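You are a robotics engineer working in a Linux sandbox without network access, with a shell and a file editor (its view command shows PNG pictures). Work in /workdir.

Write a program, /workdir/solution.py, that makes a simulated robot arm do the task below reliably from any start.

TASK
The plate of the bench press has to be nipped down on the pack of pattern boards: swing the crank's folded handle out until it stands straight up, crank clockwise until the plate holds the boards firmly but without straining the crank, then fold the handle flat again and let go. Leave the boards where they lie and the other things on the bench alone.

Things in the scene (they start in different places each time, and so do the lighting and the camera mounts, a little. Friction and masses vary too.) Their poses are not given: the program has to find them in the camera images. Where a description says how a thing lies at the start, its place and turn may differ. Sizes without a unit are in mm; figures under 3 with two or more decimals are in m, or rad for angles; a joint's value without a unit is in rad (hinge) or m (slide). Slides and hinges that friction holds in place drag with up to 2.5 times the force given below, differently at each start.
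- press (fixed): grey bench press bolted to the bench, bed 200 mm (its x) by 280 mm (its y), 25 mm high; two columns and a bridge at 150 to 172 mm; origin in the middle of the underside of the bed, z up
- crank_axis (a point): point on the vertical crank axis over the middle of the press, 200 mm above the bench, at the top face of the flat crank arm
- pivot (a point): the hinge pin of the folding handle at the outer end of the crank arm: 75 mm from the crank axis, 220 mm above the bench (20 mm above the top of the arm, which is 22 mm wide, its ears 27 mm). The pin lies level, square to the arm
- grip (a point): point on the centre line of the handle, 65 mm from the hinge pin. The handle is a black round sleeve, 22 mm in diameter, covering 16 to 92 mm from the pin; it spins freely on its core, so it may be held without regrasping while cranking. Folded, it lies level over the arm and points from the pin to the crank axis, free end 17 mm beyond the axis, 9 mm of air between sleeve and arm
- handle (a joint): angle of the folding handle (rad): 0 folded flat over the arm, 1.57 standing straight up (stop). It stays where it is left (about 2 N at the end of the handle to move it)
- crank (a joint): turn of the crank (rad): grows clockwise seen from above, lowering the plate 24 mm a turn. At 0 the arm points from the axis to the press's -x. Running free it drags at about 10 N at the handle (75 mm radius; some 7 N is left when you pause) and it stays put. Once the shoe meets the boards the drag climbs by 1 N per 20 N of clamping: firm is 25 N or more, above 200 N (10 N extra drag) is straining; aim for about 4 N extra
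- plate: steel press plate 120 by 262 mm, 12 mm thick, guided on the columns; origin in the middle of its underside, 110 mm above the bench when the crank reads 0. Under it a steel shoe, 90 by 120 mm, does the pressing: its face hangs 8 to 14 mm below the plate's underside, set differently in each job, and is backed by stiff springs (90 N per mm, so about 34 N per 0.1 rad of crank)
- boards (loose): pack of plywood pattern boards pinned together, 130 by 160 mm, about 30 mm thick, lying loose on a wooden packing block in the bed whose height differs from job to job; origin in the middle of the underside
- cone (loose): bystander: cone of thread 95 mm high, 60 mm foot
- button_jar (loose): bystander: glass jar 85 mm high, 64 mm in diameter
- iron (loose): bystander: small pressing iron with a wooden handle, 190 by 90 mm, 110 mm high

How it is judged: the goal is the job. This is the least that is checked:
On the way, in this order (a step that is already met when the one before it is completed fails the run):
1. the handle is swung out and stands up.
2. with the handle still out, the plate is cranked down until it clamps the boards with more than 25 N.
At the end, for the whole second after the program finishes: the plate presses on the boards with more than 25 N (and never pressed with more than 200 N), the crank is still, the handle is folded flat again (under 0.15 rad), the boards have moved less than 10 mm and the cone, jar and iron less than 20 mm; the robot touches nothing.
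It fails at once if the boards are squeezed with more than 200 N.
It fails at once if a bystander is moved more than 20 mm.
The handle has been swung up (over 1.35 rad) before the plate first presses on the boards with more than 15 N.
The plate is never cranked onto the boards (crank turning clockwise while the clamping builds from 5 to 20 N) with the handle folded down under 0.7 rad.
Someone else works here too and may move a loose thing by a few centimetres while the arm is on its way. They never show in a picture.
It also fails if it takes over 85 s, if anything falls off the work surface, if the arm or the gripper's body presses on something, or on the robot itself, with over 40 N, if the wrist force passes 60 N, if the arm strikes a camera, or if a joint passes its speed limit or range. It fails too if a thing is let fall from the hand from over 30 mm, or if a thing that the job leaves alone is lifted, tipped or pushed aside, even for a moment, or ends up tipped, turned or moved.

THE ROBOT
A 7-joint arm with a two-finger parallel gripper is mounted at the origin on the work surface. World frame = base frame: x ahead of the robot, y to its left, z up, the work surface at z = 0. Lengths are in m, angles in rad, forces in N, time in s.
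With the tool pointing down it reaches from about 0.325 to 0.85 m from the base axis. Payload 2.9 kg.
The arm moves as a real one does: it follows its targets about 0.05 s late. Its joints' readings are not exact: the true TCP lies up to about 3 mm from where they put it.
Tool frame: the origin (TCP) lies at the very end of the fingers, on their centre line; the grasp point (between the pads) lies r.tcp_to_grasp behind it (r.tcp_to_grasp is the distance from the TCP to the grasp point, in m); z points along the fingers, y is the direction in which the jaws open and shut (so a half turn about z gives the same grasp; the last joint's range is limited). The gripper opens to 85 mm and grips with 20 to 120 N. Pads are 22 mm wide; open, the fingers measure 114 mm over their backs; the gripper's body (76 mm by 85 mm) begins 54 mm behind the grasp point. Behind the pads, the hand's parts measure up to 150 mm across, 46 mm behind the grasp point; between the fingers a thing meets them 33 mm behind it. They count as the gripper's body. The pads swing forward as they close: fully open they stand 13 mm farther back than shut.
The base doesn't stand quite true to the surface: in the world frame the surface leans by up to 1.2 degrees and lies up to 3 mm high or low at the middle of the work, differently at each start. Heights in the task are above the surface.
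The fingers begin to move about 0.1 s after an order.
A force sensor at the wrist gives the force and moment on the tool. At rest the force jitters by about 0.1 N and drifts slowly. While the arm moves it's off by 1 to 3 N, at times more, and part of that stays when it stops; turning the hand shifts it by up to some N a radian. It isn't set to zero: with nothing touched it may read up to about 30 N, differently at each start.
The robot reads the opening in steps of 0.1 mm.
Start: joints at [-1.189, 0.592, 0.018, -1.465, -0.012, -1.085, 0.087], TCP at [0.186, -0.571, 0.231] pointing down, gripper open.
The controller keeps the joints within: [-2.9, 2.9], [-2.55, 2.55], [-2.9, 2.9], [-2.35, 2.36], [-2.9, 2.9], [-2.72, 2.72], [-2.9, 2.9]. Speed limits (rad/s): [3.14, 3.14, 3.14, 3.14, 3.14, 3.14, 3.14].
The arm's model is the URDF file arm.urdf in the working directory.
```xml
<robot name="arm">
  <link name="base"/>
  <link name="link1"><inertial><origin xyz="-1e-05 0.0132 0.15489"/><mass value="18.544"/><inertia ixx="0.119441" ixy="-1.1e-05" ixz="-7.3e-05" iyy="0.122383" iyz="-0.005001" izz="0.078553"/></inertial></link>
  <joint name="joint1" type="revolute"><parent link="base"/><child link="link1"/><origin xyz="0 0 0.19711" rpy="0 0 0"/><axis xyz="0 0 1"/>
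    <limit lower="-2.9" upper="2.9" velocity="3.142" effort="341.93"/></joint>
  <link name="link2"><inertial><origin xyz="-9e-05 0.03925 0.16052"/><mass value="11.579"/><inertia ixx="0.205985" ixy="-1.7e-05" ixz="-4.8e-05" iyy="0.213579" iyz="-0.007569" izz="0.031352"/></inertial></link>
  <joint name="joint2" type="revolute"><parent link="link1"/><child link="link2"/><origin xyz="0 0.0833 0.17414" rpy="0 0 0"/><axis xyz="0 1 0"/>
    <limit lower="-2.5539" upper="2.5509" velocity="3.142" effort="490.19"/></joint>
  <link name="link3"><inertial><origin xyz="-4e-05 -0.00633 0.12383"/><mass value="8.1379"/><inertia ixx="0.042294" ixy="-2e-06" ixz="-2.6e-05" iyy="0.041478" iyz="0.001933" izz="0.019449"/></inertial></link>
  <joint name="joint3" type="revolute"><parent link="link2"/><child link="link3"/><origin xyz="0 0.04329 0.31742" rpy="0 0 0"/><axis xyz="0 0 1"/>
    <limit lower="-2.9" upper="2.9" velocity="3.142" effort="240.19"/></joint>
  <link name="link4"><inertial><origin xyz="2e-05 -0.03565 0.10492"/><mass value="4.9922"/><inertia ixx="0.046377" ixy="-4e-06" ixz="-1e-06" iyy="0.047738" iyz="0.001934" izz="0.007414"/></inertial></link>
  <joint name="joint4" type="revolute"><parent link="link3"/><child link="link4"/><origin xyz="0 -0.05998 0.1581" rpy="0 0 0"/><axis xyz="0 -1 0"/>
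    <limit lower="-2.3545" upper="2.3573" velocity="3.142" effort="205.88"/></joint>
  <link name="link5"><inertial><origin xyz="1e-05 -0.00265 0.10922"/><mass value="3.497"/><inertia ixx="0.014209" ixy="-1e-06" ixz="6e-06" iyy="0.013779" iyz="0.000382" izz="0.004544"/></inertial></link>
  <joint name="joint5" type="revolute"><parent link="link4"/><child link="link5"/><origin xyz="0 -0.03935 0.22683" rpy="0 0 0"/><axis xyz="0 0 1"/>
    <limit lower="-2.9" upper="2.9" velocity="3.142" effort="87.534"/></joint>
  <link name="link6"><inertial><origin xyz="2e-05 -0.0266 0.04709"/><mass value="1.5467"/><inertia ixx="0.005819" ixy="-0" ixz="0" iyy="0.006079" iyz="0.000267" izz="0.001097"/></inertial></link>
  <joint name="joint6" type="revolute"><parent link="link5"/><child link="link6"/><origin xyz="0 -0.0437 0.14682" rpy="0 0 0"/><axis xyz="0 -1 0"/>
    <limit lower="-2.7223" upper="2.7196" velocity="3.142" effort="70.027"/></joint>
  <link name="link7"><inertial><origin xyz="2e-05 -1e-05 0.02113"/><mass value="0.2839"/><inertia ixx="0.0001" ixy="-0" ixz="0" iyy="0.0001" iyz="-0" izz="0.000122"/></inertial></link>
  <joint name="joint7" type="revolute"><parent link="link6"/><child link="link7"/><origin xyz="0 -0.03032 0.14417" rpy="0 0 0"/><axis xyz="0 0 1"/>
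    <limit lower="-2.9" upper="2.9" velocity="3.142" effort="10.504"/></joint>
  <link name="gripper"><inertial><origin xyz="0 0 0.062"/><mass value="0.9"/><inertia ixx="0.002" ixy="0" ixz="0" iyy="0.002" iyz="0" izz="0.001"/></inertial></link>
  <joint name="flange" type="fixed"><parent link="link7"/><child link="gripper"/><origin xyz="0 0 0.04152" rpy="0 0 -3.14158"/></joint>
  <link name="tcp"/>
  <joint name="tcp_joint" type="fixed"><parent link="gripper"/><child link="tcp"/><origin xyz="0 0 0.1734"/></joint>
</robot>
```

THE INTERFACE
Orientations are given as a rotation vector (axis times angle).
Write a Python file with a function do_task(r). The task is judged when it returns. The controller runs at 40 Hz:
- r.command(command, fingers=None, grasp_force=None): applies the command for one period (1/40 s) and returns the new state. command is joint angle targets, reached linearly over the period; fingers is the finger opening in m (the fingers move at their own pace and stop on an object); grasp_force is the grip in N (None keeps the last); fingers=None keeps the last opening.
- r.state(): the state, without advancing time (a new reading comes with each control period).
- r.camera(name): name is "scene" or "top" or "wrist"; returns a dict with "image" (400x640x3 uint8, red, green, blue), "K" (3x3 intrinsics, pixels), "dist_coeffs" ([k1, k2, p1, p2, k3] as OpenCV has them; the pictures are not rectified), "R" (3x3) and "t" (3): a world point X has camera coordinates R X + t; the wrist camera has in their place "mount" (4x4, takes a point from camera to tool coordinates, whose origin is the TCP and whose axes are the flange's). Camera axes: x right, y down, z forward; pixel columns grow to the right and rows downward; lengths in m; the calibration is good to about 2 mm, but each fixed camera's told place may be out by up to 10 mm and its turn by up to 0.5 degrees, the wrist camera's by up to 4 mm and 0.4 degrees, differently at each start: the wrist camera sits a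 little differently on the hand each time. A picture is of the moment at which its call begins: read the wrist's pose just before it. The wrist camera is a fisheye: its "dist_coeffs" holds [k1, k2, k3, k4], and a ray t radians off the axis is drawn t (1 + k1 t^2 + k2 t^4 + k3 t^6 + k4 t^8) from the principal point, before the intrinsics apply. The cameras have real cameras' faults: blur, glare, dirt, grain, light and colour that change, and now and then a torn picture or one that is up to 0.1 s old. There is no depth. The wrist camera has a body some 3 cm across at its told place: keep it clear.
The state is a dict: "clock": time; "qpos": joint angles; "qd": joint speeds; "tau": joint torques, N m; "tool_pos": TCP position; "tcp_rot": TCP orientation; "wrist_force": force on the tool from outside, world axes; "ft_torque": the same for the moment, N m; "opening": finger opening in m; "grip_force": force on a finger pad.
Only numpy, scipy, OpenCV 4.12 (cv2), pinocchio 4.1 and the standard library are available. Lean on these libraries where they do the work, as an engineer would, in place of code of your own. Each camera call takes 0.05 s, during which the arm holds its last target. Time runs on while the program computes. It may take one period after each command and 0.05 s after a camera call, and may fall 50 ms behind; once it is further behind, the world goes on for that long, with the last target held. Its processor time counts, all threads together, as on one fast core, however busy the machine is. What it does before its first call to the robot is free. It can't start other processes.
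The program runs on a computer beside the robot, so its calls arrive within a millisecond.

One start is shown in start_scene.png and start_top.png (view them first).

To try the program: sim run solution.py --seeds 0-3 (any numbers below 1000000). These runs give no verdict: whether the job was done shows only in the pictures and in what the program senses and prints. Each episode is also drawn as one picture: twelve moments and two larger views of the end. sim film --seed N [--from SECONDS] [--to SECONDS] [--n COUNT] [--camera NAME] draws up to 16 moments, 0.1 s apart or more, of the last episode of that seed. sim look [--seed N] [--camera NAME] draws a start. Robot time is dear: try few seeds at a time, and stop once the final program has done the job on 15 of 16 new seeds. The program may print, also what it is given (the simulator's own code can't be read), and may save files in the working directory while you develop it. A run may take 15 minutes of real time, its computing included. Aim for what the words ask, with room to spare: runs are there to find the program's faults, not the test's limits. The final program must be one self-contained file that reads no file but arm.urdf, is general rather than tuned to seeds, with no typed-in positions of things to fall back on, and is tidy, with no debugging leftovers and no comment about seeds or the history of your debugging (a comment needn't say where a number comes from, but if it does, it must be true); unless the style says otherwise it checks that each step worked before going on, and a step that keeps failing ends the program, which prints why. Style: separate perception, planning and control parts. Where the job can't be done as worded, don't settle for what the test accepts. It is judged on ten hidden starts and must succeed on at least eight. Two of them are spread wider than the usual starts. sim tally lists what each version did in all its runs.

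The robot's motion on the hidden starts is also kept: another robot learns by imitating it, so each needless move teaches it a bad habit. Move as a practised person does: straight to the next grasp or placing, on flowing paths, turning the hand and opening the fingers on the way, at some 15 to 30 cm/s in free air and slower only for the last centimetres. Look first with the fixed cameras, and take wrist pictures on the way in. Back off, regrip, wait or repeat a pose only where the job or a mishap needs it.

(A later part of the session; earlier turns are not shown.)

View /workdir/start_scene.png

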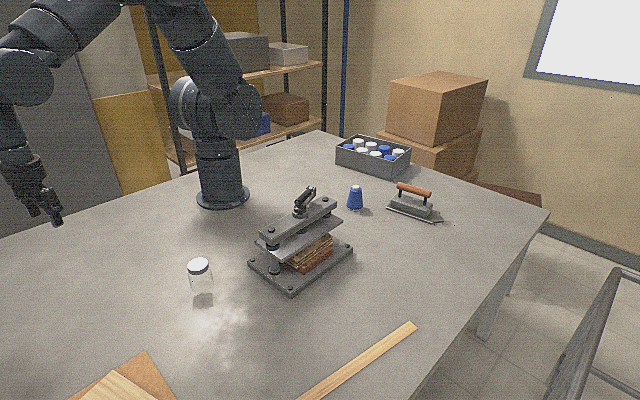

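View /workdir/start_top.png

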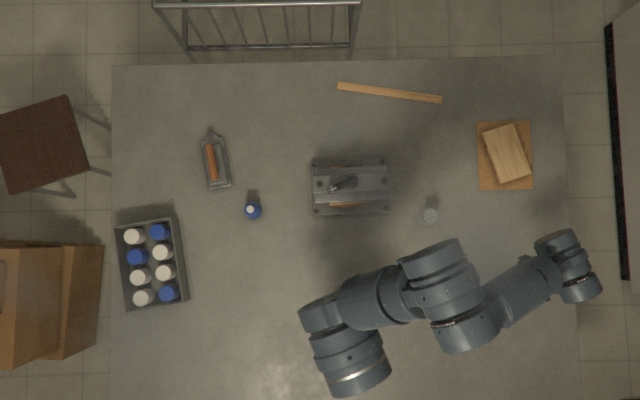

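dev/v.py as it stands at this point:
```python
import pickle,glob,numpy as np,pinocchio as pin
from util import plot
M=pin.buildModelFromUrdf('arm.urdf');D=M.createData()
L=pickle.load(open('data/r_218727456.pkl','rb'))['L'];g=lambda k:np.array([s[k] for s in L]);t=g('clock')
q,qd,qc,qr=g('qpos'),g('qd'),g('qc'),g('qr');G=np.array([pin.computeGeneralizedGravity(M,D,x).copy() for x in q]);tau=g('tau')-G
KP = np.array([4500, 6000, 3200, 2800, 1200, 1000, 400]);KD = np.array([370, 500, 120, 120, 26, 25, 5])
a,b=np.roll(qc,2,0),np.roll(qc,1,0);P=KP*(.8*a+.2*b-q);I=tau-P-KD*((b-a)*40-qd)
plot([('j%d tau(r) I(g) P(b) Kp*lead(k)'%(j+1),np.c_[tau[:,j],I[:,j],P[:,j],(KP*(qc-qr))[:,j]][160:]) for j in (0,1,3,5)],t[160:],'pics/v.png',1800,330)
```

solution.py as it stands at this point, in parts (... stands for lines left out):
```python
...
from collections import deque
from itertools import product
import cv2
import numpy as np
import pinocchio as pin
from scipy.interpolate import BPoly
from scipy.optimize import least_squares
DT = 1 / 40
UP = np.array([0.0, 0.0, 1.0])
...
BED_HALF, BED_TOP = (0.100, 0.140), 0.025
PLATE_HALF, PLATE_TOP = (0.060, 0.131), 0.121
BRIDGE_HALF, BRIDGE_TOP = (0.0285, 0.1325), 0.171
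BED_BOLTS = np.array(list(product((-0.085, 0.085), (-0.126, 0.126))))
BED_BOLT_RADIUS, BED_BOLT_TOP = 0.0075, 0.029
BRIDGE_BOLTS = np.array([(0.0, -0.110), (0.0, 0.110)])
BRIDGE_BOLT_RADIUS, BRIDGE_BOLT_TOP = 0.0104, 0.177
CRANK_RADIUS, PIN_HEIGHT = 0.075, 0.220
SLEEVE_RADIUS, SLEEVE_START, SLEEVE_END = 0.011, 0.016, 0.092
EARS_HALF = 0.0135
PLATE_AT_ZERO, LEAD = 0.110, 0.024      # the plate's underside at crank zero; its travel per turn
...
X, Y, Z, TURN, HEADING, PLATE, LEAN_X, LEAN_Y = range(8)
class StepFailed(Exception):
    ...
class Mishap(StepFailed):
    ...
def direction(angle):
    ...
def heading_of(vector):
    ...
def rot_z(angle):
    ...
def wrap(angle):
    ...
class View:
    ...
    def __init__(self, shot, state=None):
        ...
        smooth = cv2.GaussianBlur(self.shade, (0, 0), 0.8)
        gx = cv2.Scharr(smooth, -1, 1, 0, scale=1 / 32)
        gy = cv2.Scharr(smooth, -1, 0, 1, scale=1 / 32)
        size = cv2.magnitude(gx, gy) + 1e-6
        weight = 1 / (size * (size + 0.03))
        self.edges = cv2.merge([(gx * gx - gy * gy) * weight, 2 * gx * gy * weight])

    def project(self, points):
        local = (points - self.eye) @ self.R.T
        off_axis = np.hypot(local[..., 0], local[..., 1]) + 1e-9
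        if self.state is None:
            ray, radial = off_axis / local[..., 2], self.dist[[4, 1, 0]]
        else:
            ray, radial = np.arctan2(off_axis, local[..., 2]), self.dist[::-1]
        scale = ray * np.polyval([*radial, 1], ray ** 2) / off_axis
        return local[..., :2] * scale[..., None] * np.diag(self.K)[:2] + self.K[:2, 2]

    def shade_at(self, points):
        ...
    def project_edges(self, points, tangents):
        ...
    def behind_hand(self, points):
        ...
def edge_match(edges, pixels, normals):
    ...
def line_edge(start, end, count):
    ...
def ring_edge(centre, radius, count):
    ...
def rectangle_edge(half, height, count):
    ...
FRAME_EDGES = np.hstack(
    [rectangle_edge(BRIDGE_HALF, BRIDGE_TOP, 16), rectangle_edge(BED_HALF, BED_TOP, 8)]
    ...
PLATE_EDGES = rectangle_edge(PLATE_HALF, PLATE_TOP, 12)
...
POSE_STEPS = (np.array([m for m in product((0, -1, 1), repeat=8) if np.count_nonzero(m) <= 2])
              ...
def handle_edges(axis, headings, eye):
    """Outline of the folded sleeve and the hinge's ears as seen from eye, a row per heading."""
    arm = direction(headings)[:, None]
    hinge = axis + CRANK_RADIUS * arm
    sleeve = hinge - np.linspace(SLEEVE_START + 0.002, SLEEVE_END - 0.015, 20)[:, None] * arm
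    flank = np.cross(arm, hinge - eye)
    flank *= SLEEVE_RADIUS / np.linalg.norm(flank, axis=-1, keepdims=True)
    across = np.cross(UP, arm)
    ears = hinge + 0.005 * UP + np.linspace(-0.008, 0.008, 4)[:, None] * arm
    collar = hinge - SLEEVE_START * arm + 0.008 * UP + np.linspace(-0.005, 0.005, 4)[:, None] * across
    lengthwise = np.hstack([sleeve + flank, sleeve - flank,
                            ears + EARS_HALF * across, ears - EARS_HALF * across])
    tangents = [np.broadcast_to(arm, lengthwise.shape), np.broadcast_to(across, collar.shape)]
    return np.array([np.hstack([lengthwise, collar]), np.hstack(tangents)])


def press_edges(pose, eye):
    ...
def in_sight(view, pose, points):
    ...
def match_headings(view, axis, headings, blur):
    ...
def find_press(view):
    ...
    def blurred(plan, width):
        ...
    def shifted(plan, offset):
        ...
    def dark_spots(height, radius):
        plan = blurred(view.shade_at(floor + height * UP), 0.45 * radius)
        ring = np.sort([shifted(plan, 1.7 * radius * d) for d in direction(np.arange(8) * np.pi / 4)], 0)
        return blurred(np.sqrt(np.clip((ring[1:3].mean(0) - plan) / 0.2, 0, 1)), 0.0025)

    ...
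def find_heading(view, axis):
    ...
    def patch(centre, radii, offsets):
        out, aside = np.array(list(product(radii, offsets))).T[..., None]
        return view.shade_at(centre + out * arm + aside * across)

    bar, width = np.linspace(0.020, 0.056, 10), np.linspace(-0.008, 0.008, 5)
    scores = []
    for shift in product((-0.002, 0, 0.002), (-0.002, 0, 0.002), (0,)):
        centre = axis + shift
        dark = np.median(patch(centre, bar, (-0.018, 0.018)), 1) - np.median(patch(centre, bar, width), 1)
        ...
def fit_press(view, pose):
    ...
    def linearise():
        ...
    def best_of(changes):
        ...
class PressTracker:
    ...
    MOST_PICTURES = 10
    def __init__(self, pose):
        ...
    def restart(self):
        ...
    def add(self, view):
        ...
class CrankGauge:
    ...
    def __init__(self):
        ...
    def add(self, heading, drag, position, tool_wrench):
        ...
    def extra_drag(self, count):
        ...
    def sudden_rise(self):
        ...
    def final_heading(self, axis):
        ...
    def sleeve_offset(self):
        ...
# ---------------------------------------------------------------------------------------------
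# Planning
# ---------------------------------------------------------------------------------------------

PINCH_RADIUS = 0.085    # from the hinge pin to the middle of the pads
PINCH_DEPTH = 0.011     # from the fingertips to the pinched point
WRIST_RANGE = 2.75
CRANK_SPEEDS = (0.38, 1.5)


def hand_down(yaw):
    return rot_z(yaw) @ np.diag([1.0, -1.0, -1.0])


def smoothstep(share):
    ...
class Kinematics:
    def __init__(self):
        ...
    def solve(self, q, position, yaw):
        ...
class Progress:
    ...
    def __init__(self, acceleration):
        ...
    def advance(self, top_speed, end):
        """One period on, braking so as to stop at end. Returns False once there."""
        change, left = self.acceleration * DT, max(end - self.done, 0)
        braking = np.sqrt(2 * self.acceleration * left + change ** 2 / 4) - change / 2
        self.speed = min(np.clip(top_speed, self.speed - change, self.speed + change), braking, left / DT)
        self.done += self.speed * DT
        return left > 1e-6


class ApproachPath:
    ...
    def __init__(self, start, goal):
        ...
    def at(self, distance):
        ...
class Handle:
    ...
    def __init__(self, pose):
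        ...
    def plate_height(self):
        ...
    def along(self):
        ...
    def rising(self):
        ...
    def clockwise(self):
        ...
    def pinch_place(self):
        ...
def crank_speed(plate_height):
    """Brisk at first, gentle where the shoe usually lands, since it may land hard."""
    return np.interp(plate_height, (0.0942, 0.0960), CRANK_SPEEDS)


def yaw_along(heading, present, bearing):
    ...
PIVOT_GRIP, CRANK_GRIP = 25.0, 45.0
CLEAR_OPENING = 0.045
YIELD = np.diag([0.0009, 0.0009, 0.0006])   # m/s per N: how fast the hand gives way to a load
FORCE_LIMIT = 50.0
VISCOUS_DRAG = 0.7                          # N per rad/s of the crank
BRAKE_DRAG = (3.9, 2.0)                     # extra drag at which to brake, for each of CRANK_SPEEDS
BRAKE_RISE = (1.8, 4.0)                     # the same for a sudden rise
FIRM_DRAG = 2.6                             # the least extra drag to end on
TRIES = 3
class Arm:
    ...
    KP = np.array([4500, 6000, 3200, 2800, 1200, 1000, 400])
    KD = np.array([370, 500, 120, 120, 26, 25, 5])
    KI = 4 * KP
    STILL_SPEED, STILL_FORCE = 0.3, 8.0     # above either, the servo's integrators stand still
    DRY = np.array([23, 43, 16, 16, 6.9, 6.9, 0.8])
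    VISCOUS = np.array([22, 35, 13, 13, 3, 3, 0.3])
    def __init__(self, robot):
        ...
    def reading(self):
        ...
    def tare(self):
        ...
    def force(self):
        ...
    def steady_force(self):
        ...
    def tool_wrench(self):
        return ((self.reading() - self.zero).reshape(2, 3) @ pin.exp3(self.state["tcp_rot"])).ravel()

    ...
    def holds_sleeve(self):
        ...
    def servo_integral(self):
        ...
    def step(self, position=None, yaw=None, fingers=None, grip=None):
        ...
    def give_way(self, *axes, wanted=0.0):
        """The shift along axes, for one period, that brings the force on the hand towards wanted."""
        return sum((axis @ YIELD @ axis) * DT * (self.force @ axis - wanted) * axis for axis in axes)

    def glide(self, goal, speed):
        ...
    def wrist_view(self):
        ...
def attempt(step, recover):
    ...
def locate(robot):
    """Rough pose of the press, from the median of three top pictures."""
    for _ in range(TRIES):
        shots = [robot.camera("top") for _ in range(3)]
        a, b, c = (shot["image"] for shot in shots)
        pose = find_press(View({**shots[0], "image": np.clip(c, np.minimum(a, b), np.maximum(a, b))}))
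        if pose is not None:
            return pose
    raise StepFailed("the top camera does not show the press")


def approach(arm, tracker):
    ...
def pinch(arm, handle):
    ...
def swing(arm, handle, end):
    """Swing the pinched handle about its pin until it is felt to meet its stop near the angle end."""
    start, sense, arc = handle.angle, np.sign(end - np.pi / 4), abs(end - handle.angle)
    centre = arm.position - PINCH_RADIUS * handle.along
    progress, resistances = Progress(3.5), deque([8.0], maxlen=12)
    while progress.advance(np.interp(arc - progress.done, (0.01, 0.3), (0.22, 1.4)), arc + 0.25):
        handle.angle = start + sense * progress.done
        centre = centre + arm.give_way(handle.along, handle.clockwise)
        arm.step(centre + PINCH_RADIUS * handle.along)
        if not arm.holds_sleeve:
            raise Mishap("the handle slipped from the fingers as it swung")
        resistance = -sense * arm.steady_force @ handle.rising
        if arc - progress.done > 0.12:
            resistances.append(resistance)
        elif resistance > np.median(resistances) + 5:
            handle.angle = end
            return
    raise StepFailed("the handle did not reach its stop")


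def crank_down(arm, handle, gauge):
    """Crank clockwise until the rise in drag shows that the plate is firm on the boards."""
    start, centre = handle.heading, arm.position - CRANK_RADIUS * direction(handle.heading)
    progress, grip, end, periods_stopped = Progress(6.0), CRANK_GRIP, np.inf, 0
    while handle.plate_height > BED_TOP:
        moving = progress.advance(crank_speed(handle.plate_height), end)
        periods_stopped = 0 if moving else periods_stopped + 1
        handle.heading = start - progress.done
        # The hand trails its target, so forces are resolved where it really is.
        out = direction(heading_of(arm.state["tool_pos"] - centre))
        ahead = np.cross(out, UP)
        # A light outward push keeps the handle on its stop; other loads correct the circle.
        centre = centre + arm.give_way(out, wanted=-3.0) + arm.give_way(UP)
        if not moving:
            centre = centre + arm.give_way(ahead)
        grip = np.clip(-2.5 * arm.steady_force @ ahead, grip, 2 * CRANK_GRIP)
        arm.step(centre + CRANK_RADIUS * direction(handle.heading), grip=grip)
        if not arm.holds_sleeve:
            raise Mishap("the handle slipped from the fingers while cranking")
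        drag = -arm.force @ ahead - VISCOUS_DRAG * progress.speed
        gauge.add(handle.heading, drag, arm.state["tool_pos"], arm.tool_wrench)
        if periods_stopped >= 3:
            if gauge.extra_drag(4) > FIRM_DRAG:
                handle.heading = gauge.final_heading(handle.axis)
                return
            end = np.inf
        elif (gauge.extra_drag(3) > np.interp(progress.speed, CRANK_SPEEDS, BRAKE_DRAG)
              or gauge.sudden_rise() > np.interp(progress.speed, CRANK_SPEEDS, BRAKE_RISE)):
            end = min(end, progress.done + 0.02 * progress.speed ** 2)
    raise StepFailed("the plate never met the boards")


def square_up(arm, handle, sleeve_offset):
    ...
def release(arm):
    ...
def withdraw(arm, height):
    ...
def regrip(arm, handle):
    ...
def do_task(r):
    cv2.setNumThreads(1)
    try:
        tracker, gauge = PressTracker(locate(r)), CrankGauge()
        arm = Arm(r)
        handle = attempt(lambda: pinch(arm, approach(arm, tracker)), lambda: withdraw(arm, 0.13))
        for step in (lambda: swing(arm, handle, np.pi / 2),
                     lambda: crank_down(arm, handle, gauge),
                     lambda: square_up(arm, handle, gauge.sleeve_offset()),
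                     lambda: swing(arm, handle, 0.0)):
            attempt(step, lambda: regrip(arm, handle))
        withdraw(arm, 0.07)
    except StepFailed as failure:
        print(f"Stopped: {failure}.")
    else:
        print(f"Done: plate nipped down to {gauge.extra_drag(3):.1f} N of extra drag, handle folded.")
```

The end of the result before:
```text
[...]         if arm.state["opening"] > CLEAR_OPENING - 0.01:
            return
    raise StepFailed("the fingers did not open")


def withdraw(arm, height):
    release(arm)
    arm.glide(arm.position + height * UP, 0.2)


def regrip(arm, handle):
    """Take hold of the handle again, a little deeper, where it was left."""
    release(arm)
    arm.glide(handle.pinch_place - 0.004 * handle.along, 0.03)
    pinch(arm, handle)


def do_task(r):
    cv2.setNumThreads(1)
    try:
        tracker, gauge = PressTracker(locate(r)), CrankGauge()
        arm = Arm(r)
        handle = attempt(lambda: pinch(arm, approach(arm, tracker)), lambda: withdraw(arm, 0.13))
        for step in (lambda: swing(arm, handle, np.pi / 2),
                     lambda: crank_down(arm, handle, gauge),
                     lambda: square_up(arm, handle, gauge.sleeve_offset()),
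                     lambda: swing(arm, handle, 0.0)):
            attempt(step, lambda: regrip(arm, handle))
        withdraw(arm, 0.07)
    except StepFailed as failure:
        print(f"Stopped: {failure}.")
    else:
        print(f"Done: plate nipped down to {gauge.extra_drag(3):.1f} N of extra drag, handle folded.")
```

```bash
cd /workdir; python3 - <<'E'
s=open('solution.py').read()
def rep(a,b):
    global s
    assert a in s,a
    s=s.replace(a,b)
rep("    collar = hinge - SLEEVE_START * arm + 0.008 * UP + np.linspace(-0.005, 0.005, 4)[:, None] * across","    collar = (hinge - SLEEVE_START * arm + 0.008 * UP\n              + np.linspace(-0.005, 0.005, 4)[:, None] * across)")
rep("        ring = np.sort([shifted(plan, 1.7 * radius * d) for d in direction(np.arange(8) * np.pi / 4)], 0)","        around = 1.7 * radius * direction(np.arange(8) * np.pi / 4)\n        ring = np.sort([shifted(plan, offset) for offset in around], 0)")
rep("        dark = np.median(patch(centre, bar, (-0.018, 0.018)), 1) - np.median(patch(centre, bar, width), 1)","        beside = np.median(patch(centre, bar, (-0.018, 0.018)), 1)\n        dark = beside - np.median(patch(centre, bar, width), 1)")
rep("        self.speed = min(np.clip(top_speed, self.speed - change, self.speed + change), braking, left / DT)","        cruising = np.clip(top_speed, self.speed - change, self.speed + change)\n        self.speed = min(cruising, braking, left / DT)")
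rep("""        return ((self.reading() - self.zero).reshape(2, 3) @ pin.exp3(self.state["tcp_rot"])).ravel()""","""        wrench = (self.reading() - self.zero).reshape(2, 3)
        return (wrench @ pin.exp3(self.state["tcp_rot"])).ravel()""")
rep("The shift along axes, for one period, that brings the force on the hand towards wanted.","One period's shift along axes that brings the force on the hand towards wanted.")
rep("return sum((axis @ YIELD @ axis) * DT * (self.force @ axis - wanted) * axis for axis in axes)","return DT * sum(axis @ YIELD @ axis * (self.force @ axis - wanted) * axis for axis in axes)")
rep("""        pose = find_press(View({**shots[0], "image": np.clip(c, np.minimum(a, b), np.maximum(a, b))}))""","""        median = np.clip(c, np.minimum(a, b), np.maximum(a, b))
        pose = find_press(View({**shots[0], "image": median}))""")
rep("until it is felt to meet its stop near the angle end.","until its stop is felt, near the angle end.")
rep("handle.heading = gauge.final_heading(handle.axis)","handle.heading += wrap(gauge.final_heading(handle.axis) - handle.heading)")
rep("""        print(f"Done: plate nipped down to {gauge.extra_drag(3):.1f} N of extra drag, handle folded.")""","""        print(f"Done: plate down at {1000 * handle.plate_height:.1f} mm with "
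              f"{gauge.extra_drag(3):.1f} N of extra drag, handle folded.")""")
rep("CRANK_SPEEDS = (0.38, 1.5)\n","CRANK_SPEEDS = (0.38, 1.5)          # rad/s: gentle, brisk\nEASING_HEIGHTS = (0.0942, 0.0960)   # the plate's heights between which the crank slows down\n")
rep("np.interp(plate_height, (0.0942, 0.0960),","np.interp(plate_height, EASING_HEIGHTS,")
rep("""    def project(self, points):
""","""    def project(self, points):
        \"\"\"Pixels of an array of points, without the Jacobians that cv2.projectPoints works out.\"\"\"
""")
open('solution.py','w').write(s)
E
awk 'length>100{print FNR}' solution.py; grep -n -i "seed\|dbg\|debug" solution.py; sim run solution.py --seeds 1000-1003;  sim run solution.py --seeds 1004-1007
```

```text
seed 1000: ran (19.13 s, 0.13 s of it while the program computed)
  peaks (forces smoothed over 0.04 s; joint_speed as a share of its limit): {'wrist_N': 17.26, 'joint_speed': 0.2}
  printed:
    Done: plate down at 88.5 mm with 4.1 N of extra drag, handle folded.
seed 1001: ran (17.26 s, 0.08 s of it while the program computed)
  peaks (forces smoothed over 0.04 s; joint_speed as a share of its limit): {'wrist_N': 20.1, 'joint_speed': 0.51}
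  printed:
    Done: plate down at 91.0 mm with 3.2 N of extra drag, handle folded.
seed 1002: ran (20.35 s, 0.1 s of it while the program computed)
  peaks (forces smoothed over 0.04 s; joint_speed as a share of its limit): {'wrist_N': 16.21, 'joint_speed': 0.3}
  printed:
    Done: plate down at 85.7 mm with 4.0 N of extra drag, handle folded.
seed 1003: ran (18.0 s, 0.05 s of it while the program computed)
  peaks (forces smoothed over 0.04 s; joint_speed as a share of its limit): {'wrist_N': 18.81, 'joint_speed': 0.51}
  printed:
    Done: plate down at 89.8 mm with 3.3 N of extra drag, handle folded.
seed 1000 drawn, picture: /workdir/pics/film_31_1000.png
seed 1001 drawn, picture: /workdir/pics/film_31_1001.png
seed 1002 drawn, picture: /workdir/pics/film_31_1002.png
seed 1003 drawn, picture: /workdir/pics/film_31_1003.png
4 run
seed 1004: ran (18.58 s, 0.06 s of it while the program computed)
  peaks (forces smoothed over 0.04 s; joint_speed as a share of its limit): {'wrist_N': 17.3, 'joint_speed': 0.51}
  printed:
    Done: plate down at 89.0 mm with 3.2 N of extra drag, handle folded.
seed 1005: ran (18.52 s, 0.07 s of it while the program computed)
  peaks (forces smoothed over 0.04 s; joint_speed as a share of its limit): {'wrist_N': 19.49, 'joint_speed': 0.51}
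  printed:
    Done: plate down at 88.9 mm with 3.1 N of extra drag, handle folded.
seed 1006: ran (19.8 s)
  peaks (forces smoothed over 0.04 s; joint_speed as a share of its limit): {'wrist_N': 15.53, 'joint_speed': 0.29}
  printed:
    Done: plate down at 87.8 mm with 4.2 N of extra drag, handle folded.
seed 1007: ran (15.94 s, 0.07 s of it while the program computed)
  peaks (forces smoothed over 0.04 s; joint_speed as a share of its limit): {'wrist_N': 18.87, 'joint_speed': 0.49}
  printed:
    Done: plate down at 92.1 mm with 3.6 N of extra drag, handle folded.
seed 1004 drawn, picture: /workdir/pics/film_35_1004.png
seed 1005 drawn, picture: /workdir/pics/film_35_1005.png
seed 1006 drawn, picture: /workdir/pics/film_35_1006.png
seed 1007 drawn, picture: /workdir/pics/film_35_1007.png
4 run
```

```bash
cd /workdir; sim run solution.py --seeds 1008-1011;  sim run solution.py --seeds 1012-1015; python3 - <<'E'
import cv2,glob,numpy as np
T=[]
for s in range(1000,1016):
    im=cv2.imread(glob.glob(f'pics/film_*_{s}.png')[0])
    z=lambda x,y:cv2.resize(im[y+70:y+200,x+55:x+255],(360,234),interpolation=2)
    t=np.hstack([z(0,0),z(900,450),im[770:1004,190:430]]); cv2.putText(t,str(s),(5,20),0,.7,(0,255,255),2); T.append(t)
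cv2.imwrite('pics/v.png',np.vstack([np.hstack(T[i:i+2]) for i in range(0,16,2)]))
E
sim tally
```

View /workdir/pics/v.png

```text
seed 1008: ran (20.0 s, 0.12 s of it while the program computed)
  peaks (forces smoothed over 0.04 s; joint_speed as a share of its limit): {'wrist_N': 16.58, 'joint_speed': 0.41}
  printed:
    Done: plate down at 87.5 mm with 3.6 N of extra drag, handle folded.
seed 1009: ran (16.12 s, 0.09 s of it while the program computed)
  peaks (forces smoothed over 0.04 s; joint_speed as a share of its limit): {'wrist_N': 16.93, 'joint_speed': 0.51}
  printed:
    Done: plate down at 90.4 mm with 3.2 N of extra drag, handle folded.
seed 1010: ran (18.74 s, 0.07 s of it while the program computed)
  peaks (forces smoothed over 0.04 s; joint_speed as a share of its limit): {'wrist_N': 15.77, 'joint_speed': 0.46}
  printed:
    Done: plate down at 88.9 mm with 3.0 N of extra drag, handle folded.
seed 1011: ran (18.98 s, 0.08 s of it while the program computed)
  peaks (forces smoothed over 0.04 s; joint_speed as a share of its limit): {'wrist_N': 16.84, 'joint_speed': 0.51}
  printed:
    Done: plate down at 87.7 mm with 3.3 N of extra drag, handle folded.
seed 1008 drawn, picture: /workdir/pics/film_39_1008.png
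seed 1009 drawn, picture: /workdir/pics/film_39_1009.png
seed 1010 drawn, picture: /workdir/pics/film_39_1010.png
seed 1011 drawn, picture: /workdir/pics/film_39_1011.png
4 run
seed 1012: ran (18.41 s, 0.11 s of it while the program computed)
  peaks (forces smoothed over 0.04 s; joint_speed as a share of its limit): {'wrist_N': 17.0, 'joint_speed': 0.51}
  printed:
    Done: plate down at 90.8 mm with 3.1 N of extra drag, handle folded.
seed 1013: ran (13.62 s, 0.12 s of it while the program computed)
  peaks (forces smoothed over 0.04 s; joint_speed as a share of its limit): {'wrist_N': 18.3, 'joint_speed': 0.24}
  printed:
    Done: plate down at 92.7 mm with 3.0 N of extra drag, handle folded.
seed 1014: ran (17.62 s, 0.09 s of it while the program computed)
  peaks (forces smoothed over 0.04 s; joint_speed as a share of its limit): {'wrist_N': 17.72, 'joint_speed': 0.51}
  printed:
    Done: plate down at 90.8 mm with 3.3 N of extra drag, handle folded.
seed 1015: ran (18.01 s, 0.08 s of it while the program computed)
  peaks (forces smoothed over 0.04 s; joint_speed as a share of its limit): {'wrist_N': 16.03, 'joint_speed': 0.5}
  printed:
    Done: plate down at 90.7 mm with 3.1 N of extra drag, handle folded.
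seed 1012 drawn, picture: /workdir/pics/film_43_1012.png
seed 1013 drawn, picture: /workdir/pics/film_43_1013.png
seed 1014 drawn, picture: /workdir/pics/film_43_1014.png
seed 1015 drawn, picture: /workdir/pics/film_43_1015.png
4 run
versions 1-2: 4 runs
version 3, dev/logged.py: 1 runs, on seeds 3; peak wrist force 31 N, highest fall 0 mm, largest shift of a thing to be left alone 0 mm
version 4, dev/logged.py: 4 runs, on seeds 4-7; peak wrist force 30 N, highest fall 0 mm, largest shift of a thing to be left alone 0 mm
version 5, dev/logged.py: 4 runs, on seeds 41-44; peak wrist force 38 N, highest fall 0 mm, largest shift of a thing to be left alone 0 mm
version 6, dev/probed.py: 1 runs, on seeds 44; peak wrist force 29 N, highest fall 0 mm, largest shift of a thing to be left alone 0 mm
version 7, dev/probed.py: 1 runs, on seeds 44; peak wrist force 29 N, highest fall 0 mm, largest shift of a thing to be left alone 0 mm
version 8, dev/logged.py: 4 runs, on seeds 44-47; peak wrist force 18 N, highest fall 0 mm, largest shift of a thing to be left alone 0 mm
version 9, dev/probed.py: 1 runs, on seeds 47; peak wrist force 19 N, highest fall 0 mm, largest shift of a thing to be left alone 0 mm
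version 10, dev/logged.py: 4 runs, on seeds 44,47-49; peak wrist force 20 N, highest fall 0 mm, largest shift of a thing to be left alone 0 mm
version 11, dev/probed.py: 1 runs, on seeds 47; peak wrist force 36 N, highest fall 0 mm, largest shift of a thing to be left alone 0 mm
version 12, dev/probed.py: 1 runs, on seeds 47; peak wrist force 35 N, highest fall 0 mm, largest shift of a thing to be left alone 0 mm
version 13, dev/faulted.py: 1 runs, on seeds 64; peak wrist force 16 N, highest fall 0 mm, largest shift of a thing to be left alone 0 mm
version 14, solution.py as it stands: 16 runs, on seeds 1000-1015; peak wrist force 20 N, highest fall 0 mm, largest shift of a thing to be left alone 0 mm
```

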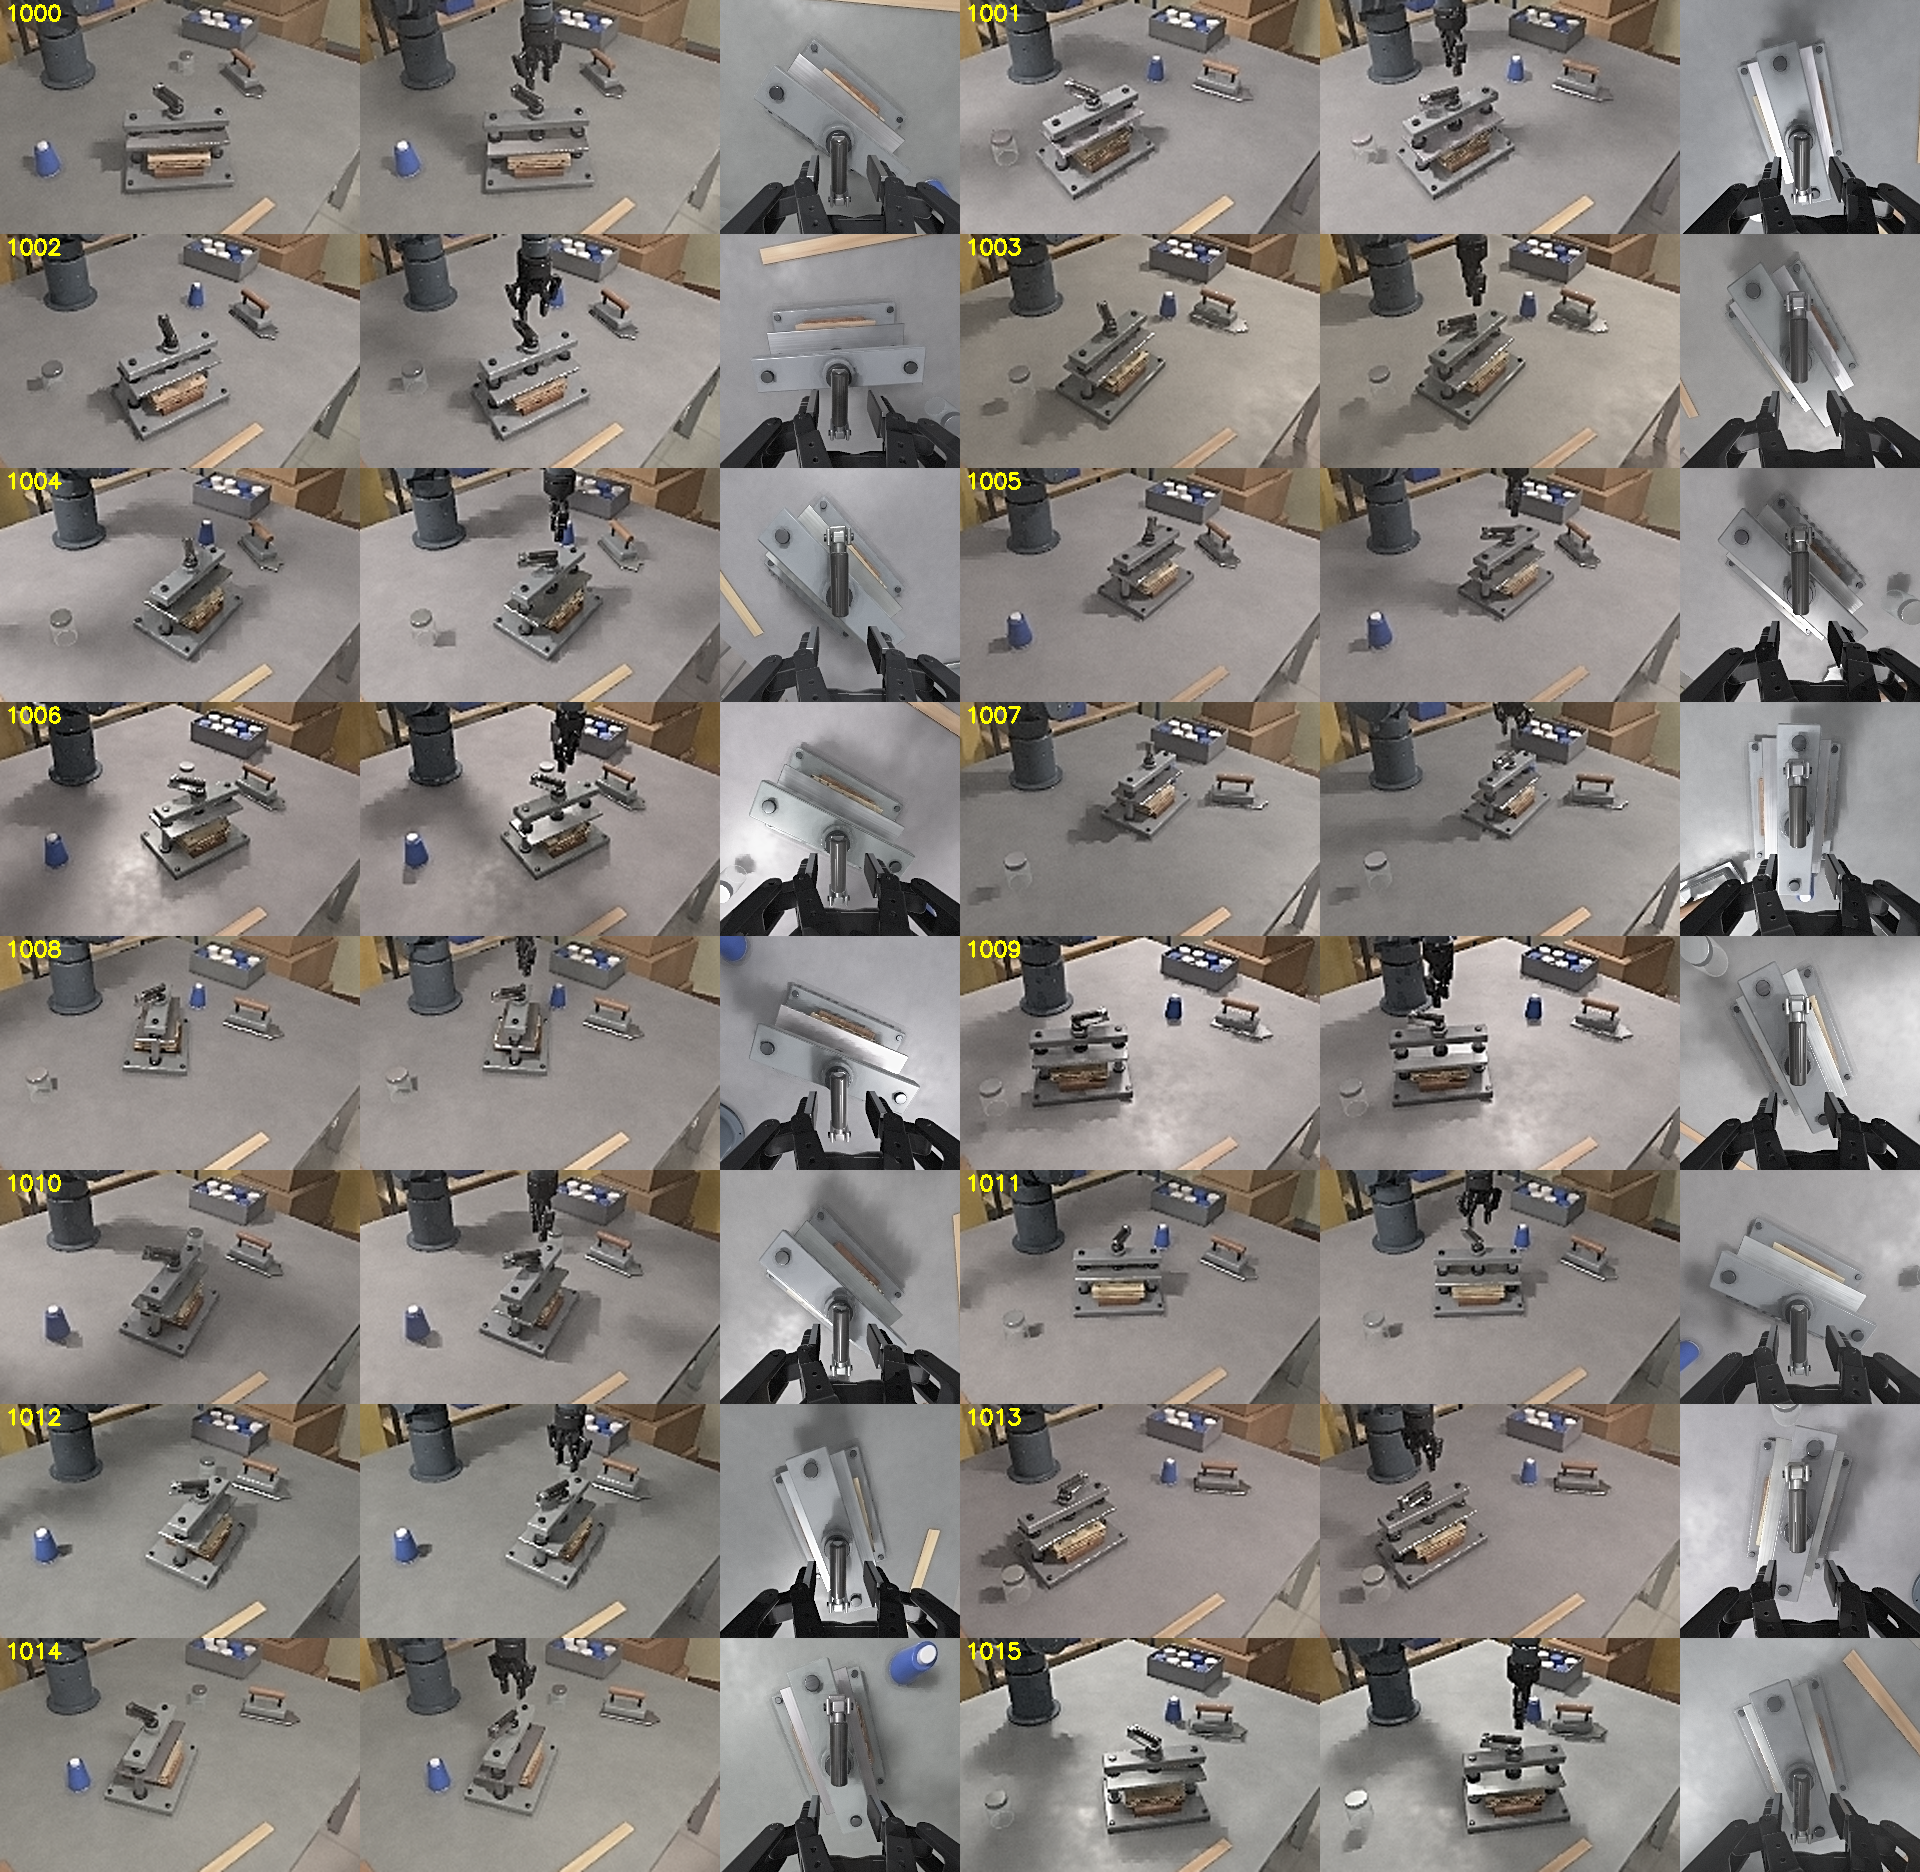

